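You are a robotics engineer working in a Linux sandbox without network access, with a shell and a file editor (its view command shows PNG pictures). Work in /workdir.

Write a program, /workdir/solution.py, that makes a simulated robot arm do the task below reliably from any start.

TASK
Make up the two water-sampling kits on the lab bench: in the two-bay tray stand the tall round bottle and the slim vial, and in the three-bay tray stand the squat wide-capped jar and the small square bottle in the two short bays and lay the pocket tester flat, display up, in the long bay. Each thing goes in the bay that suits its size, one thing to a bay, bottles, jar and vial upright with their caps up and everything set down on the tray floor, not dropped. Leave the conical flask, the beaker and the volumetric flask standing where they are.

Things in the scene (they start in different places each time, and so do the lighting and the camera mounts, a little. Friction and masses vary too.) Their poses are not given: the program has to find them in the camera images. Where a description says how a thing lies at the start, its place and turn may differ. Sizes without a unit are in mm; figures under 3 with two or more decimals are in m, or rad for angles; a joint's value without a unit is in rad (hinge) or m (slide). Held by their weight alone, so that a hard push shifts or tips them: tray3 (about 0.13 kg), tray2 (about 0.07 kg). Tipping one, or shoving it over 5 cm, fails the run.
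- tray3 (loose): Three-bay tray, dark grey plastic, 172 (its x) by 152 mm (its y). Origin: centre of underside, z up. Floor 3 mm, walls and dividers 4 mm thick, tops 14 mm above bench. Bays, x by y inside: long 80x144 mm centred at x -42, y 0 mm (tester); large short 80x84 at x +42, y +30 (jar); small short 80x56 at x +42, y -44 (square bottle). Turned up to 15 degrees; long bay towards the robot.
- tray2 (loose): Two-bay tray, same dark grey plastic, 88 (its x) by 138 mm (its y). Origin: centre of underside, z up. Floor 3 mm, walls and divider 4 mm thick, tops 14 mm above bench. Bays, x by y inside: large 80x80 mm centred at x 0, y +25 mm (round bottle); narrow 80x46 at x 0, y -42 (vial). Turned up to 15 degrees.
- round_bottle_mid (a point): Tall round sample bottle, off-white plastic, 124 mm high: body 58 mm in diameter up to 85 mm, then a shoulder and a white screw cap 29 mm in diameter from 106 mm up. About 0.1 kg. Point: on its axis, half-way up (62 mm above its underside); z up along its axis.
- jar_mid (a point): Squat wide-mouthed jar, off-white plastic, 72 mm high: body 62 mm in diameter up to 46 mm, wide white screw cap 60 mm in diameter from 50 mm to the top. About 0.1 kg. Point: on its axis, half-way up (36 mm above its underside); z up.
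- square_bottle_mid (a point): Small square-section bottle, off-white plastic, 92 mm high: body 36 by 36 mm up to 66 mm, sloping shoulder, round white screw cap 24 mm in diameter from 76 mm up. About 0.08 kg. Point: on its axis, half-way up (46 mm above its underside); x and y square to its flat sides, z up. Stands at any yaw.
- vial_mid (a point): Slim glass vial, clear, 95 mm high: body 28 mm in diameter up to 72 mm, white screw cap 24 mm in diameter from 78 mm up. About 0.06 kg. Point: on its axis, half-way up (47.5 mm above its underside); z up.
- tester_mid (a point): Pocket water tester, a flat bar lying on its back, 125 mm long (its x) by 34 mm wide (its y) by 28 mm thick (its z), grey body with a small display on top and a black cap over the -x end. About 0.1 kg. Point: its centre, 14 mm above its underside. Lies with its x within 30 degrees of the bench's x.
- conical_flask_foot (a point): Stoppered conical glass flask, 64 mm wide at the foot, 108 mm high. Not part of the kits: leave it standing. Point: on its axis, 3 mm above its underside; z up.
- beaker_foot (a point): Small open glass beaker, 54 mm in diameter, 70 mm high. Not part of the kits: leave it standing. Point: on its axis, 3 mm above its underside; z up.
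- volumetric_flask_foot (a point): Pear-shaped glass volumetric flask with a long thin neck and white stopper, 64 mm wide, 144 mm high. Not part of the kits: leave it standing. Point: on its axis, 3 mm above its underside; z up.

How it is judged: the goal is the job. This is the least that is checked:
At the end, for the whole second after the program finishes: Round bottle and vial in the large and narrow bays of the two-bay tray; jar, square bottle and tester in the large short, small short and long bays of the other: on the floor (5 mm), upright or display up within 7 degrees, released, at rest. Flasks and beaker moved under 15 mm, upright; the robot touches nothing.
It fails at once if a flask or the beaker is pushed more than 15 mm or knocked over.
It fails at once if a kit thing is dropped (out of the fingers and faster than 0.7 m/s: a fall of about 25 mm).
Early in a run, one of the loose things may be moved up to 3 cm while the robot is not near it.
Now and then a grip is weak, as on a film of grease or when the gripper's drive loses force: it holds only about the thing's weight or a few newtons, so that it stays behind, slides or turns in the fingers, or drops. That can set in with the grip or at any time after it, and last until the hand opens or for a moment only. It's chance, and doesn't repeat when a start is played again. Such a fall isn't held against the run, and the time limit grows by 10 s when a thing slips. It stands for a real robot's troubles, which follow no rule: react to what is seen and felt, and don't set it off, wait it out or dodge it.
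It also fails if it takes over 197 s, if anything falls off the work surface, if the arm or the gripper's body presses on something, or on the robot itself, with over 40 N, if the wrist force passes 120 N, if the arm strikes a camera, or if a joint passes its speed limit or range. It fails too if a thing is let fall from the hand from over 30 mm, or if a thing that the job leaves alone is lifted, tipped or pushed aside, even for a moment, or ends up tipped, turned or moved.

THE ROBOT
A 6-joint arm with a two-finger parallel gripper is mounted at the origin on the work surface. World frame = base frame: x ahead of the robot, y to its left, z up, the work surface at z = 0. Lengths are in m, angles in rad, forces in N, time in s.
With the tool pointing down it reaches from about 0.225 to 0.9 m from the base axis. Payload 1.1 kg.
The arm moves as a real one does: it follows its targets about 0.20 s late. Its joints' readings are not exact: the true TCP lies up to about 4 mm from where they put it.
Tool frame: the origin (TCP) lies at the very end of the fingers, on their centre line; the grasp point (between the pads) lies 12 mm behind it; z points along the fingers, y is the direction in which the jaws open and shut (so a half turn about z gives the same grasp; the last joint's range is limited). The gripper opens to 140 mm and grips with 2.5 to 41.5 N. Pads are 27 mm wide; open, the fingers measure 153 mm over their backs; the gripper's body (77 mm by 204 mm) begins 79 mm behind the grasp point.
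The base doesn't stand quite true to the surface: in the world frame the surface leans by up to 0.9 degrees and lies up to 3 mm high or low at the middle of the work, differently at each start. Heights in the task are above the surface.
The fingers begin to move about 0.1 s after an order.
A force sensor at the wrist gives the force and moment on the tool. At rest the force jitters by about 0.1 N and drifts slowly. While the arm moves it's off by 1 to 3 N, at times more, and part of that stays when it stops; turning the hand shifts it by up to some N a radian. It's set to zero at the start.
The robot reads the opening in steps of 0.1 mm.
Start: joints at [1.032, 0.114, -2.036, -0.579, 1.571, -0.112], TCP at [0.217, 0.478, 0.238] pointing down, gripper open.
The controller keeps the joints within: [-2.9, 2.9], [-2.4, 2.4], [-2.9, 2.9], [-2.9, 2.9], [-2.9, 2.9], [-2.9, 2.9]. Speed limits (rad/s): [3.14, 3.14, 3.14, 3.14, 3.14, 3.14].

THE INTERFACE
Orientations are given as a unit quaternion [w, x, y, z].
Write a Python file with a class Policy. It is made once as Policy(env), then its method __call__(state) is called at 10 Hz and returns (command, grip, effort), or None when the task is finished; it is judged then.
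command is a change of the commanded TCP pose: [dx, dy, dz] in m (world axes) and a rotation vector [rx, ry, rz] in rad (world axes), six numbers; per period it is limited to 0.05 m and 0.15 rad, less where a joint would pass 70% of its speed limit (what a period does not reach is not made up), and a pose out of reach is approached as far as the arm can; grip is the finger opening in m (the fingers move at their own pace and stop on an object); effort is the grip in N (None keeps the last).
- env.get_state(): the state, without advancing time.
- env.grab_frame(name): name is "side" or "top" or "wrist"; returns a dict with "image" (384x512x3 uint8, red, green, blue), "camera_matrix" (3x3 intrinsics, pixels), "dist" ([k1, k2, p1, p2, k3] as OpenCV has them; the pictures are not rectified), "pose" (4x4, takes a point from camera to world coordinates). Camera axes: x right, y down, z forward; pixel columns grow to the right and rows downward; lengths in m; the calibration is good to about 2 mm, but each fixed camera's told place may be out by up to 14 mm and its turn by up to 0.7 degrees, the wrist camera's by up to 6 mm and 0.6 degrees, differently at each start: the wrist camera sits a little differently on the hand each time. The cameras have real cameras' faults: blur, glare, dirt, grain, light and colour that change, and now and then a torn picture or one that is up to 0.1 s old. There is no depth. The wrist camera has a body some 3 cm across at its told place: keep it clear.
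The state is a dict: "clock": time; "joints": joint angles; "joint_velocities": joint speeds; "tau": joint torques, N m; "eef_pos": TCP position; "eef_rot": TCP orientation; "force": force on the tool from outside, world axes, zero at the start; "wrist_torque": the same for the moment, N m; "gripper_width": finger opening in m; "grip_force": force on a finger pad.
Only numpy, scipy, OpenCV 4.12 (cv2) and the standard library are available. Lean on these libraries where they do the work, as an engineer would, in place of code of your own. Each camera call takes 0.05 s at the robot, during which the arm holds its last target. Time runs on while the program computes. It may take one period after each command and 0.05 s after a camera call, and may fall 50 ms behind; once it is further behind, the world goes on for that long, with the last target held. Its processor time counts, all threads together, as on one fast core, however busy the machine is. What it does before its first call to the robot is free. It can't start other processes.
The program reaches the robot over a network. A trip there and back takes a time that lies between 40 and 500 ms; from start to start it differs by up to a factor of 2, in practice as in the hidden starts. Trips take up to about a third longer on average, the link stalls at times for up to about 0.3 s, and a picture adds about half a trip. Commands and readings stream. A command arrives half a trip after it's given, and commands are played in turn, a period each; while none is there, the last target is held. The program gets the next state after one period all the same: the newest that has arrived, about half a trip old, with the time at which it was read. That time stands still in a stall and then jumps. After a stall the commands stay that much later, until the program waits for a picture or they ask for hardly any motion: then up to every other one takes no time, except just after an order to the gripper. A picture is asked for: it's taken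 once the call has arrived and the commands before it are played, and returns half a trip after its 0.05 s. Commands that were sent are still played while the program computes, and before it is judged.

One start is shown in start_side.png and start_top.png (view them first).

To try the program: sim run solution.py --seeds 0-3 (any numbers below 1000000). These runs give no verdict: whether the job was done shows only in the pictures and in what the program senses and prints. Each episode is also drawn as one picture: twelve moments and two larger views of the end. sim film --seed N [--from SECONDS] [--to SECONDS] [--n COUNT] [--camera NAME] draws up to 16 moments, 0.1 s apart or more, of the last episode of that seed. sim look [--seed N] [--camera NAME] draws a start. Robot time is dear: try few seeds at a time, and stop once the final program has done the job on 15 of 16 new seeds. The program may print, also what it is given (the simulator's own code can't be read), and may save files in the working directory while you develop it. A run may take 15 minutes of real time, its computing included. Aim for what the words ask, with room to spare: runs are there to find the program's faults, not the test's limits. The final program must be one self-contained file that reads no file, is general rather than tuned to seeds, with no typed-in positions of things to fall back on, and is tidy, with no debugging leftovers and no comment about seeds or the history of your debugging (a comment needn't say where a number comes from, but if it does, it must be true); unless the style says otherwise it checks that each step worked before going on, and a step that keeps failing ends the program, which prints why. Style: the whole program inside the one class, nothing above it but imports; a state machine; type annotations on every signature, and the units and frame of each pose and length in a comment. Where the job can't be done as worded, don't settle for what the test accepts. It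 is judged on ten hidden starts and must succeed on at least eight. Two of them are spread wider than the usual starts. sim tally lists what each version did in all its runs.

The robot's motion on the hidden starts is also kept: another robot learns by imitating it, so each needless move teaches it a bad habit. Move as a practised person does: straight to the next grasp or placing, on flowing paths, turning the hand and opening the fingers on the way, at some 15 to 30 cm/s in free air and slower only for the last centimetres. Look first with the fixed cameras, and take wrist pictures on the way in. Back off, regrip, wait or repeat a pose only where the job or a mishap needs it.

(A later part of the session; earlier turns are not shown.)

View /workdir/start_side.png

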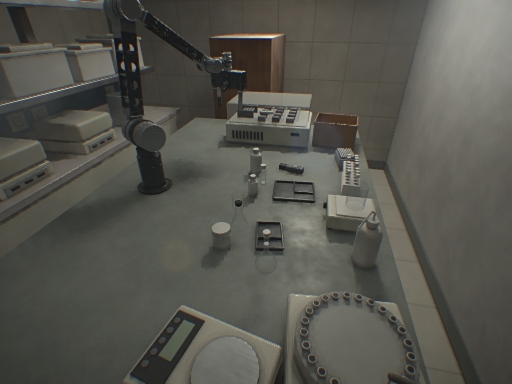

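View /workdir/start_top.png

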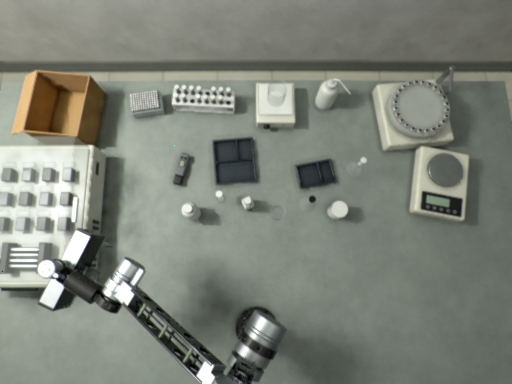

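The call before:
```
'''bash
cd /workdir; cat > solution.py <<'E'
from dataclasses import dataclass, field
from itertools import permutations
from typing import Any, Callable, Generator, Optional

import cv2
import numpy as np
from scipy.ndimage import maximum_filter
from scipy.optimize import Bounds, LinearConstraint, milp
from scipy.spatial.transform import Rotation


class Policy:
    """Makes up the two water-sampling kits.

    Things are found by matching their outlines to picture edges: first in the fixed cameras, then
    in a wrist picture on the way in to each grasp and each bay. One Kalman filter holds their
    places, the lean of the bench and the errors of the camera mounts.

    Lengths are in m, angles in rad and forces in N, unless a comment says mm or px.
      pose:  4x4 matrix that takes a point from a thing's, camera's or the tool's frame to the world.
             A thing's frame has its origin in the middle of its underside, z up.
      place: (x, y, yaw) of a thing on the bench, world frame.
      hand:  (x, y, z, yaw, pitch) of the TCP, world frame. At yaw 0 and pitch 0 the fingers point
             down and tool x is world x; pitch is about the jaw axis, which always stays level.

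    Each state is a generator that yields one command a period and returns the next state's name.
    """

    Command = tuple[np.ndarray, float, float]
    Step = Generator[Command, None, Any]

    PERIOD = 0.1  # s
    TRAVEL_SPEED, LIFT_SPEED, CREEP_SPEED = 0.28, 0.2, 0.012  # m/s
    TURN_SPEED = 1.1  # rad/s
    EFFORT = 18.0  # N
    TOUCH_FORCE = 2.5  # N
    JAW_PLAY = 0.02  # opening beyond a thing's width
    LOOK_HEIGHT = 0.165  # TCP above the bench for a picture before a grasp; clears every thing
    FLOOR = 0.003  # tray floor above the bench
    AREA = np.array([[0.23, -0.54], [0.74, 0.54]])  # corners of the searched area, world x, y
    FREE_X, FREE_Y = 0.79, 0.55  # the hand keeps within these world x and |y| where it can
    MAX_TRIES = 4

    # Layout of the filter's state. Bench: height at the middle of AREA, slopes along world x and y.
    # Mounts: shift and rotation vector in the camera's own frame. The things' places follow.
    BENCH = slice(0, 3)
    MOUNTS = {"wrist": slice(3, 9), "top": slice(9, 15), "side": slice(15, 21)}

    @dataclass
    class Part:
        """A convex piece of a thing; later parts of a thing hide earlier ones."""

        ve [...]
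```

View /workdir/pics/o0.png

View /workdir/pics/o1.png

```text
 0 1.4s thre 1.93 two- 2.30 test 0.97 roun 1.09 jar 1.40 squa 0.80 vial 0.92 coni 1.45 volu 1.14 beak 0.89[-1.153 -2.038 -0.497  0.013  0.116  0.276]
 1 1.4s thre 2.08 two- 1.83 test 0.97 roun 1.03 jar 1.49 squa 1.20 vial 1.44 coni 1.47 volu 1.32 beak 0.72[ 4.357 -1.011 -0.886 -0.003  0.102  0.059]
 2 1.4s thre 1.77 two- 1.98 test 1.11 roun 1.13 jar 1.39 squa 0.93 vial 1.52 coni 1.50 volu 0.59 beak 0.73[-0.085 -2.585 -3.058 -0.006 -0.14  -0.309]
 3 1.4s thre 1.91 two- 2.29 test 0.85 roun 0.74 jar 0.63 squa 0.97 vial 1.45 coni 1.44 volu 1.17 beak 1.59[ 0.481  1.087  1.307 -0.006  0.055  0.085]
 4 1.4s thre 2.17 two- 2.35 test 0.83 roun 1.27 jar 1.49 squa 1.03 vial 1.37 coni 1.34 volu 0.94 beak 0.91[ 0.399  3.699 -5.265 -0.044  0.067  0.23 ]
 5 1.4s thre 1.77 two- 1.94 test 0.67 roun 0.98 jar 1.45 squa 0.93 vial 1.44 coni 0.96 volu 0.53 beak 0.66[-0.602  5.849 -2.377 -0.117 -0.094 -0.254]
 6 1.4s thre 1.88 two- 2.06 test 1.07 roun 0.85 jar 1.40 squa 0.90 vial 1.41 coni 1.34 volu 1.08 beak 0.67[-1.143  0.117  2.93   0.005  0.036  0.166]
 7 1.4s thre 2.12 two- 2.27 test 1.18 roun 1.06 jar 0.63 squa 1.00 vial 1.49 coni 1.15 volu 0.83 beak 1.58[2.01  0.981 0.297 0.043 0.029 0.166]
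 8 1.4s thre 2.10 two- 2.31 test 0.85 roun 1.09 jar 1.35 squa 0.61 vial 1.13 coni 1.57 volu 1.12 beak 0.81[ 2.725 -0.311 -0.243  0.    -0.128 -0.346]
 9 1.4s thre 1.73 two- 1.67 test 1.02 roun 1.19 jar 0.61 squa 0.94 vial 0.52 coni 1.07 volu 0.57 beak 0.99[-1.666  0.888  0.356 -0.118 -0.083 -0.073]
10 1.3s thre 2.21 two- 2.31 test 0.79 roun 0.88 jar 0.66 squa 0.91 vial 0.87 coni 0.95 volu 0.69 beak 1.25[ 4.092 -1.167 -4.809 -0.041  0.158  0.163]
11 1.3s thre 2.23 two- 2.43 test 0.74 roun 0.87 jar 1.20 squa 0.53 vial 0.65 coni 1.51 volu 0.63 beak 0.70[-1.087 -2.471 -4.146  0.008 -0.174 -0.27 ]
12 1.4s thre 1.92 two- 2.08 test 1.28 roun 1.13 jar 1.58 squa 0.87 vial 1.40 coni 1.15 volu 1.05 beak 0.60[ 1.195  2.232  2.832 -0.035  0.028 -0.1  ]
13 1.3s thre 1.85 two- 1.85 test 1.05 roun 1.03 jar 0.69 squa 1.03 vial 0.92 coni 1.41 volu 0.99 beak 1.35[-2.232  0.532  1.451 -0.109 -0.151 -0.21 ]
14 1.4s thre 1.95 two- 2.05 test 0.91 roun 1.09 jar 1.50 squa 1.01 vial 1.08 coni 1.06 volu 1.04 beak 0.80[-0.672 -1.287 -0.98  -0.038  0.024  0.01 ]
15 1.4s thre 1.76 two- 2.09 test 1.22 roun 1.18 jar 1.51 squa 1.05 vial 1.51 coni 1.25 volu 0.93 beak 0.70[ 5.857  1.349  2.605  0.061  0.095 -0.072]
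16 1.4s thre 1.78 two- 1.89 test 1.02 roun 1.19 jar 0.67 squa 0.94 vial 1.32 coni 1.42 volu 1.07 beak 1.38[ 1.627 -2.27   1.049  0.037 -0.084 -0.22 ]
17 1.5s thre 2.09 two- 2.45 test 1.09 roun 1.08 jar 1.26 squa 1.00 vial 1.43 coni 1.42 volu 0.60 beak 0.92[ 1.79   3.646  3.703 -0.06  -0.13  -0.351]
18 1.4s thre 1.97 two- 2.03 test 0.68 roun 0.55 jar 1.26 squa 0.67 vial 1.20 coni 1.45 volu 0.98 beak 0.68[-0.107 -2.894  1.814  0.005 -0.074 -0.278]
19 1.4s thre 2.08 two- 2.11 test 1.08 roun 1.06 jar 0.65 squa 1.13 vial 1.39 coni 1.41 volu 1.24 beak 1.62[ 3.746 -0.216 -1.491 -0.127 -0.035 -0.347]
20 1.3s thre 1.81 two- 2.12 test 0.73 roun 1.13 jar 0.66 squa 0.78 vial 1.34 coni 1.15 volu 1.14 beak 1.65[0.368 1.098 1.105 0.036 0.055 0.1  ]
21 1.4s thre 1.92 two- 2.28 test 0.85 roun 1.01 jar 1.08 squa 0.86 vial 1.11 coni 1.36 volu 1.08 beak 0.82[ 0.337  2.776  1.049 -0.083 -0.084 -0.098]
22 1.3s thre 2.00 two- 2.18 test 0.92 roun 0.52 jar 1.53 squa 0.75 vial 1.38 coni 1.07 volu 1.16 beak 1.37[-0.32  -0.126 -3.479 -0.079  0.009  0.122]
23 1.4s thre 1.93 two- 2.15 test 0.83 roun 1.20 jar 1.33 squa 1.11 vial 1.44 coni 1.01 volu 1.04 beak 0.76[ 0.219 -1.108  3.254  0.044 -0.133 -0.243]
```

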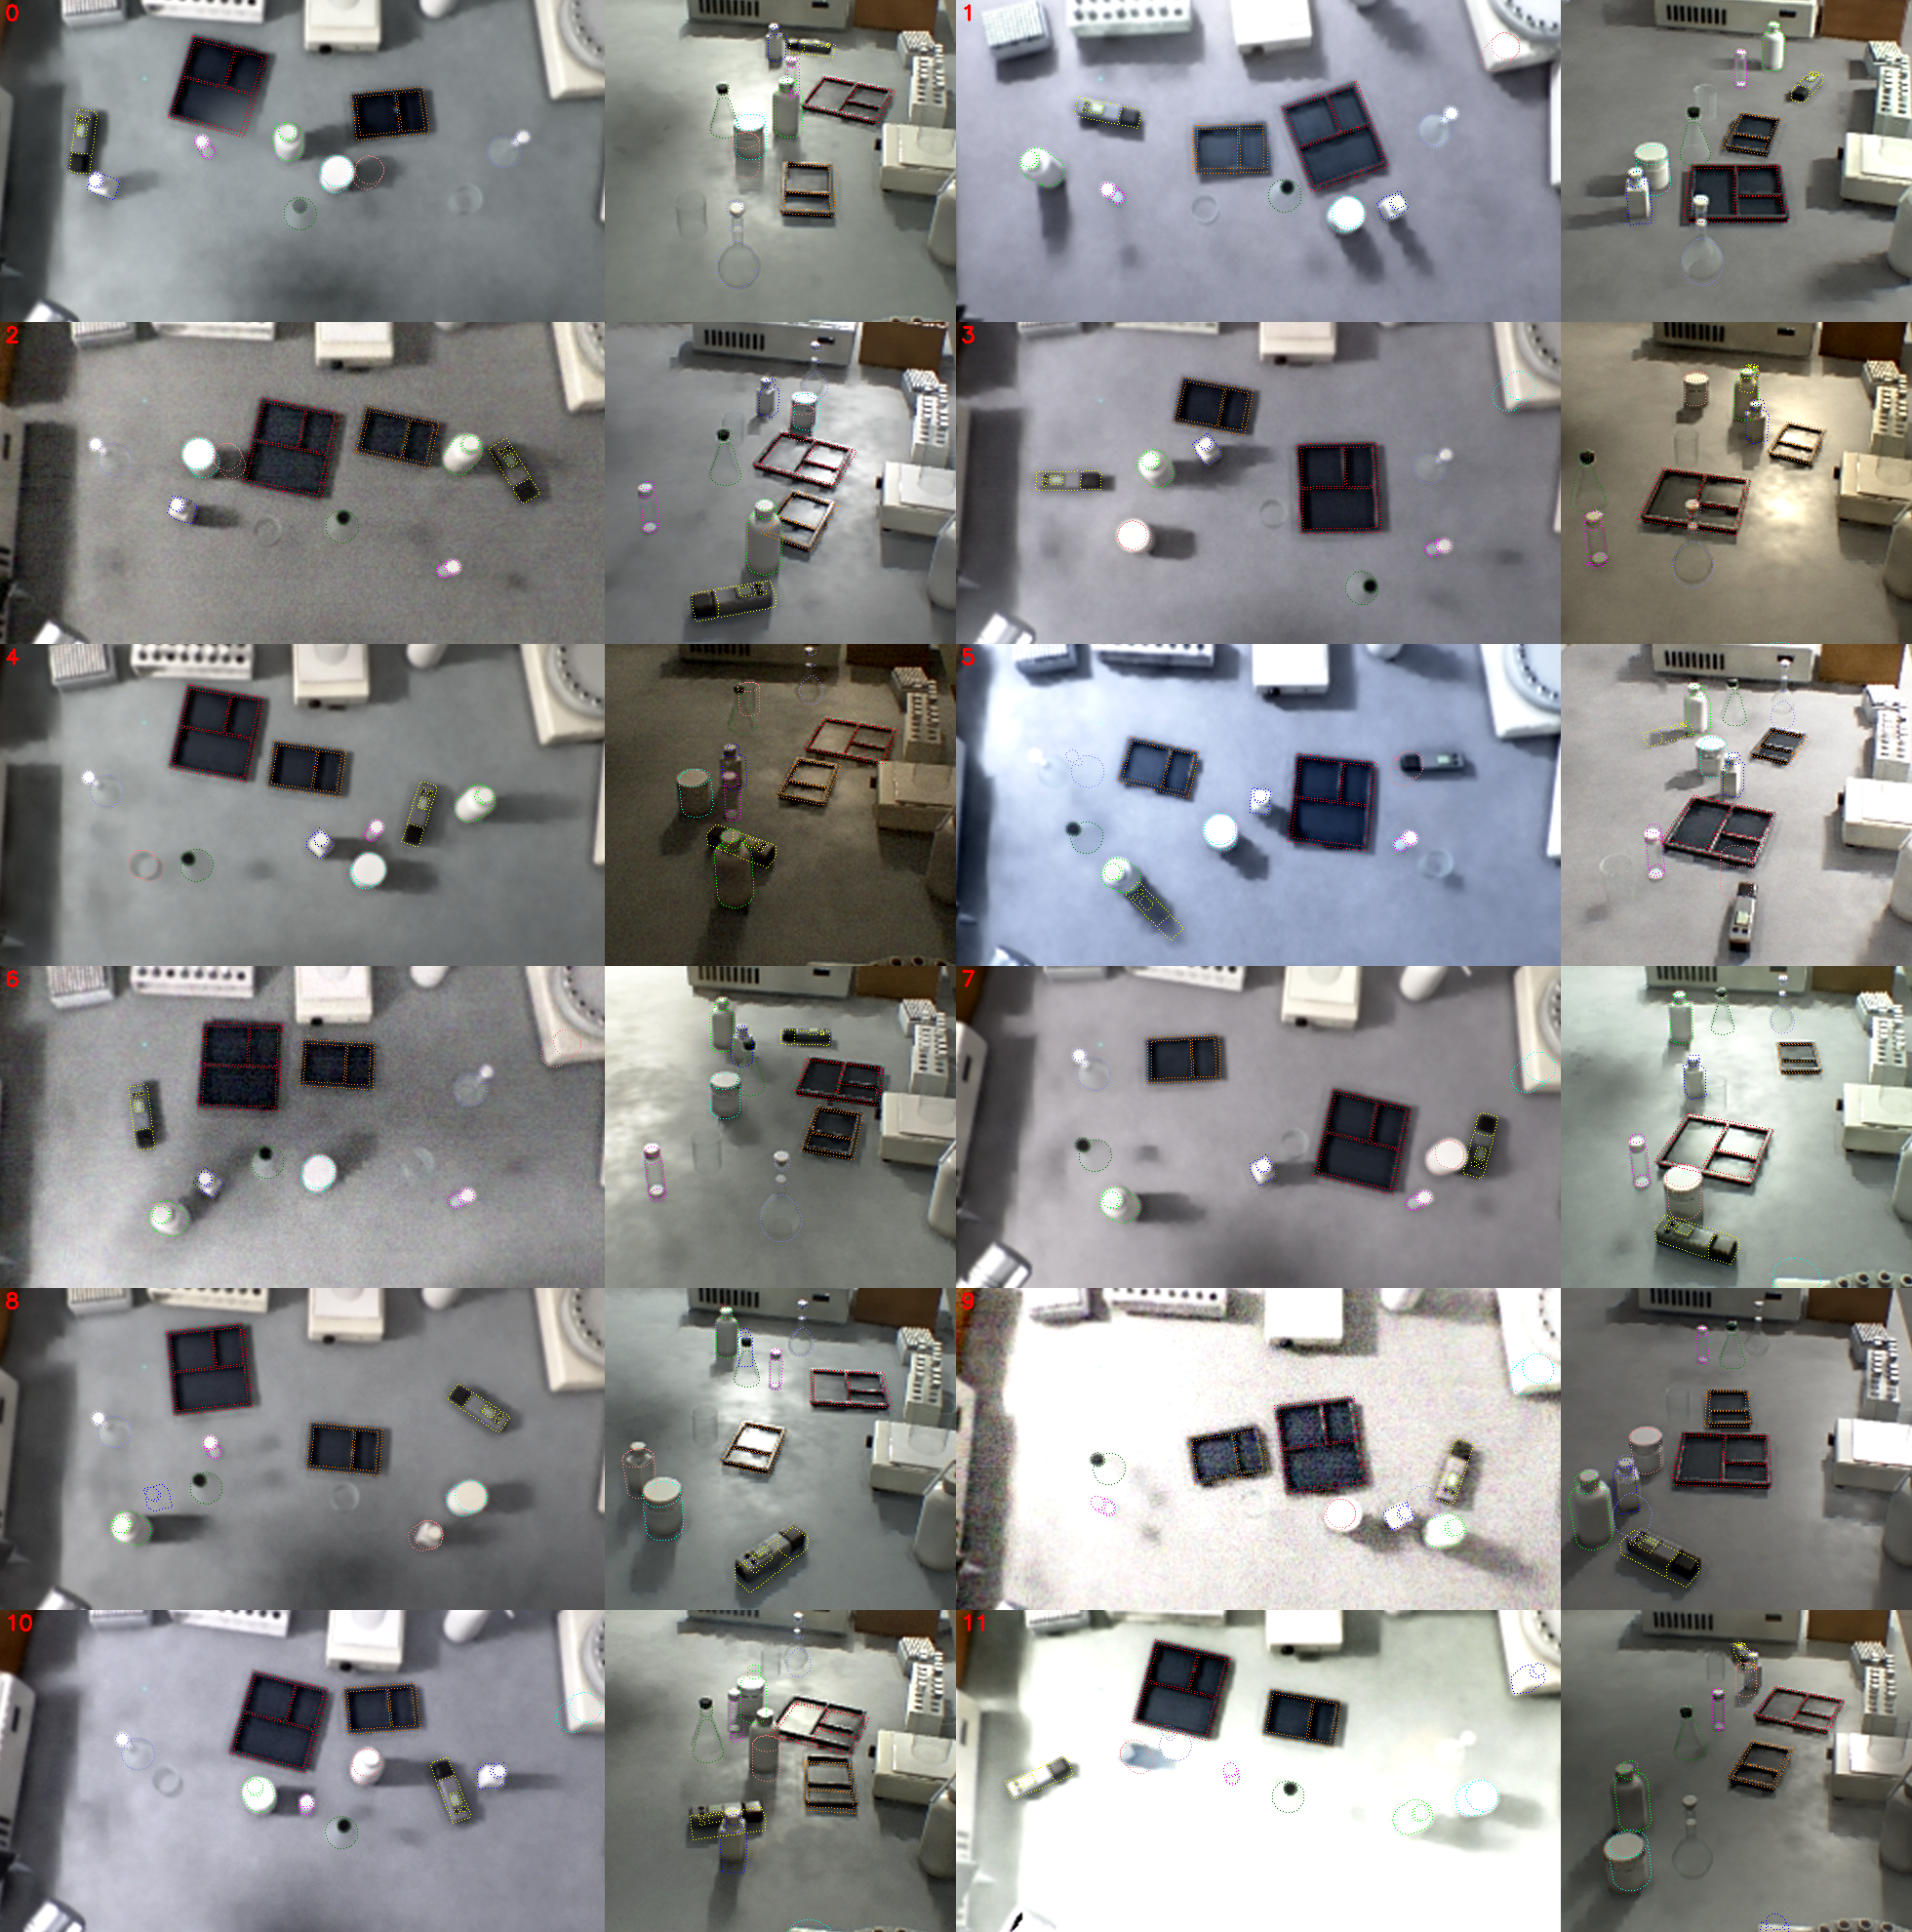

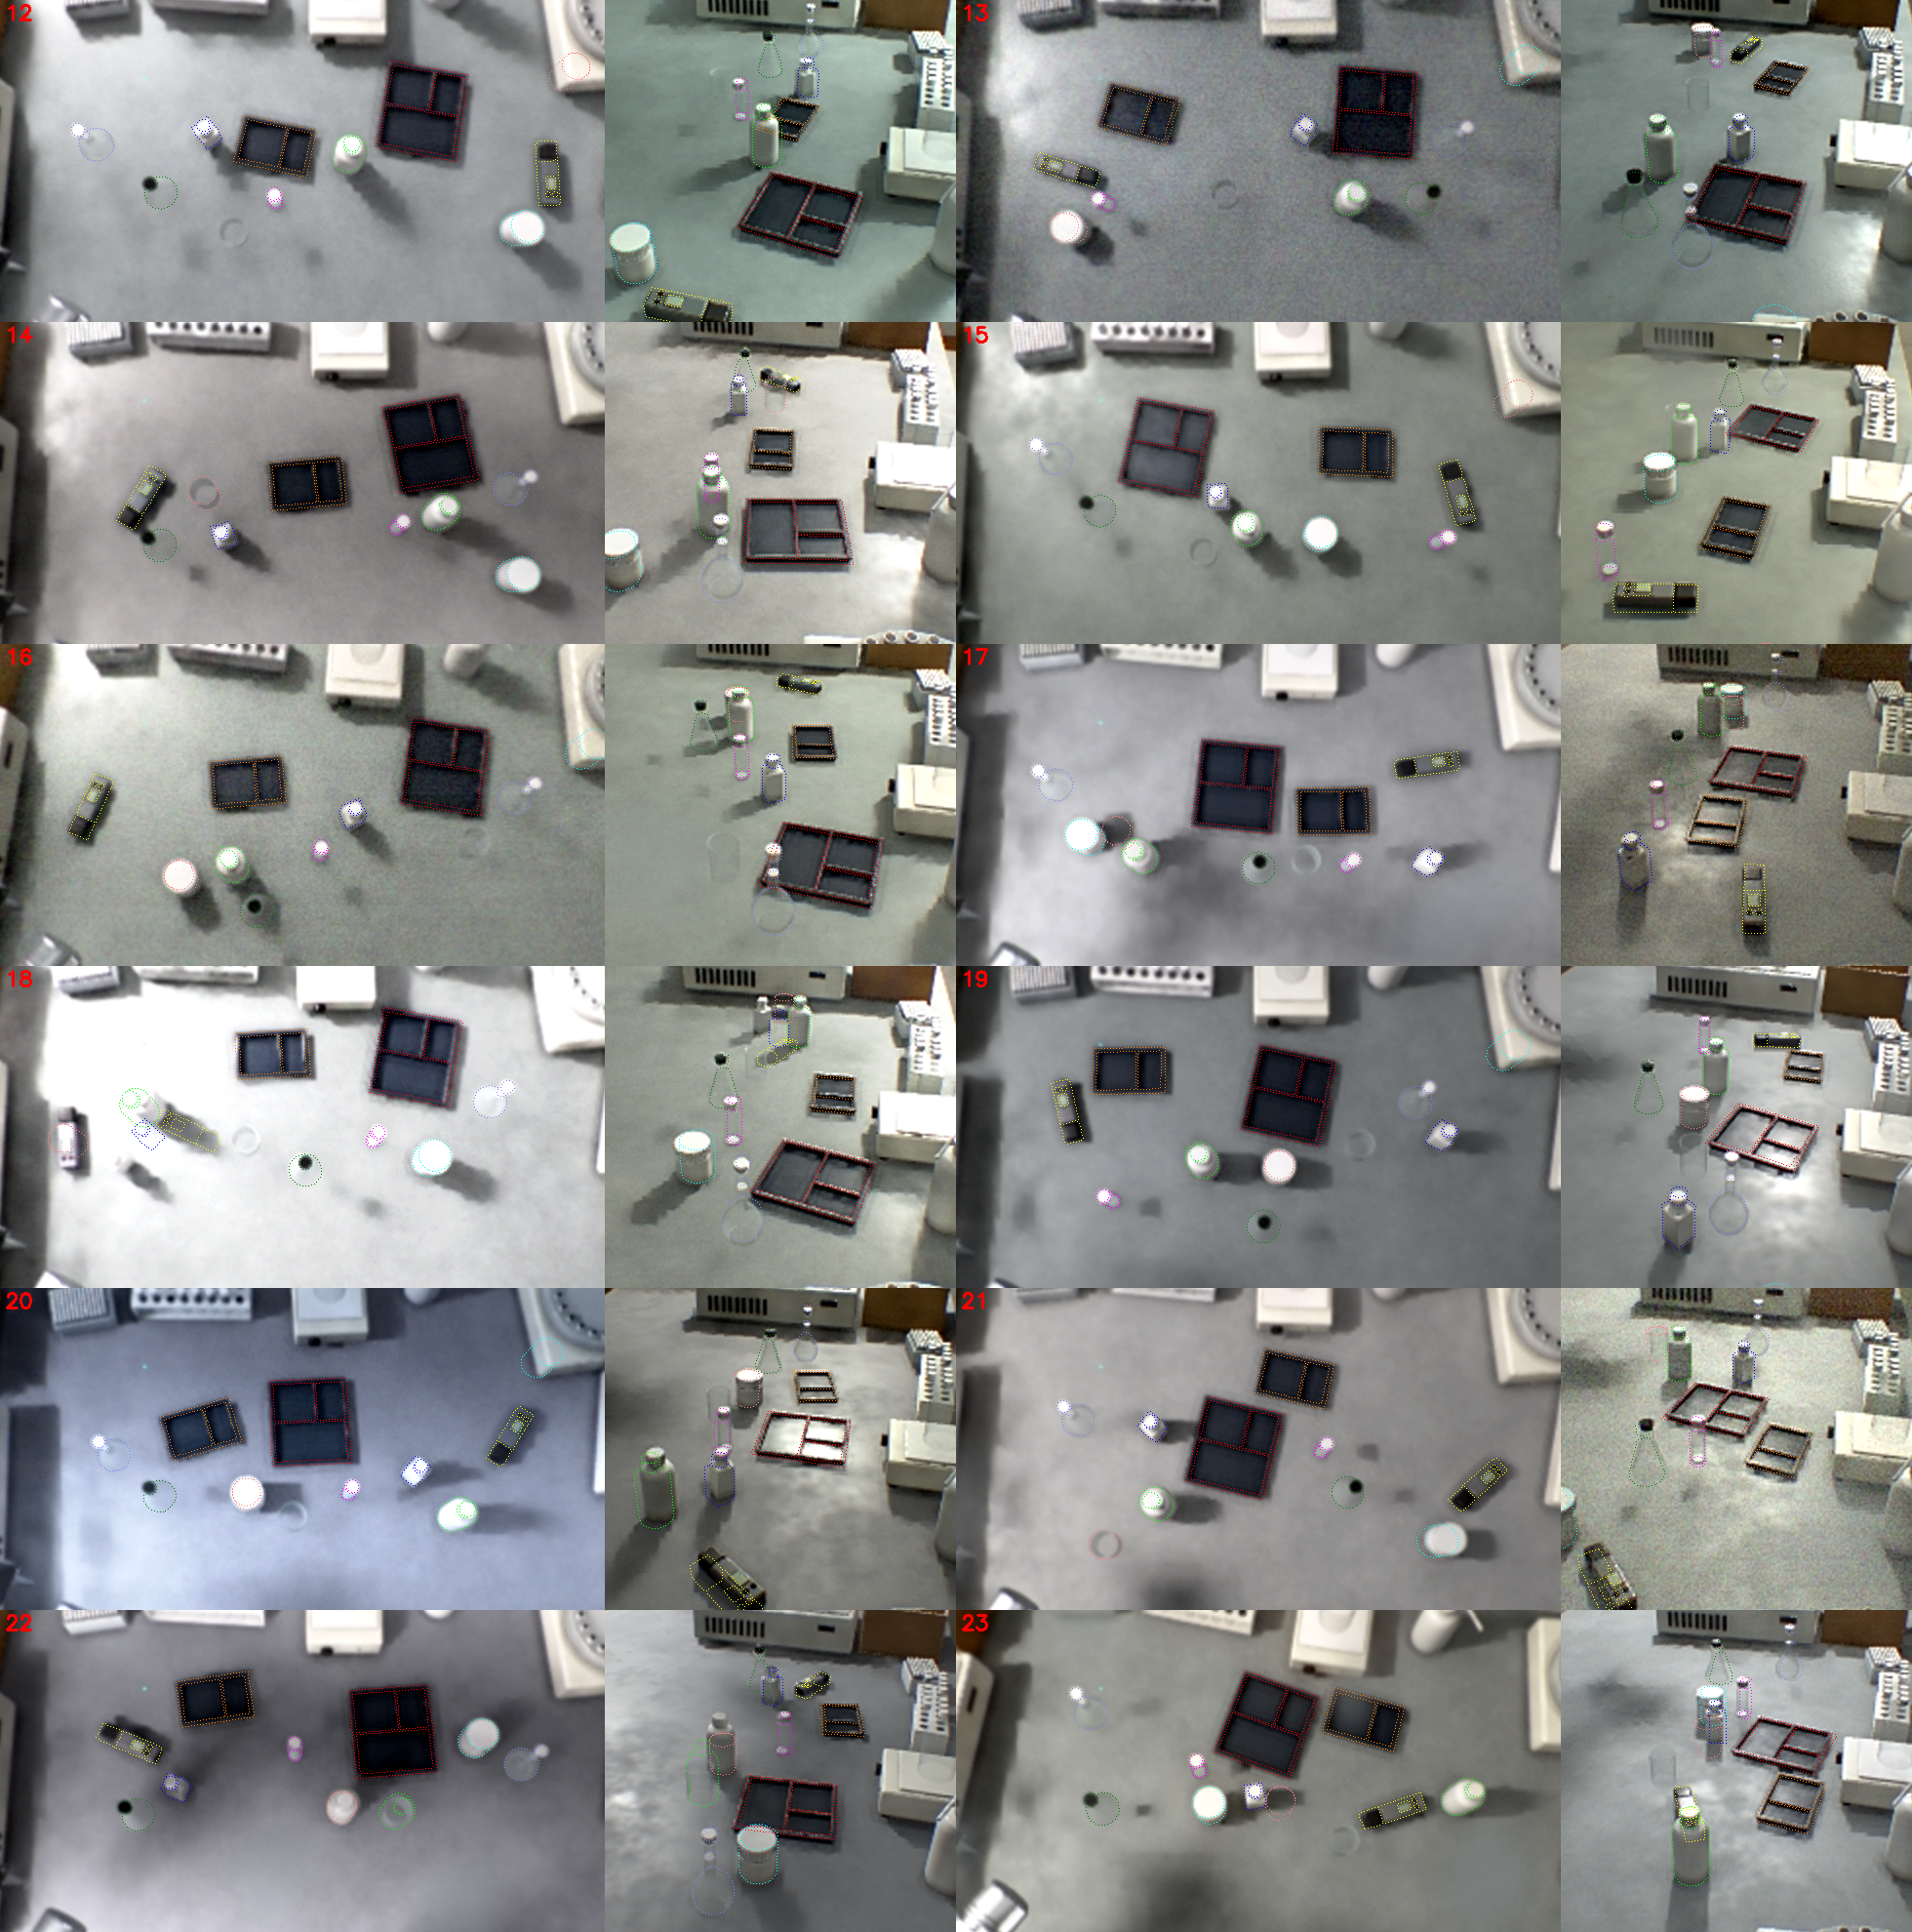

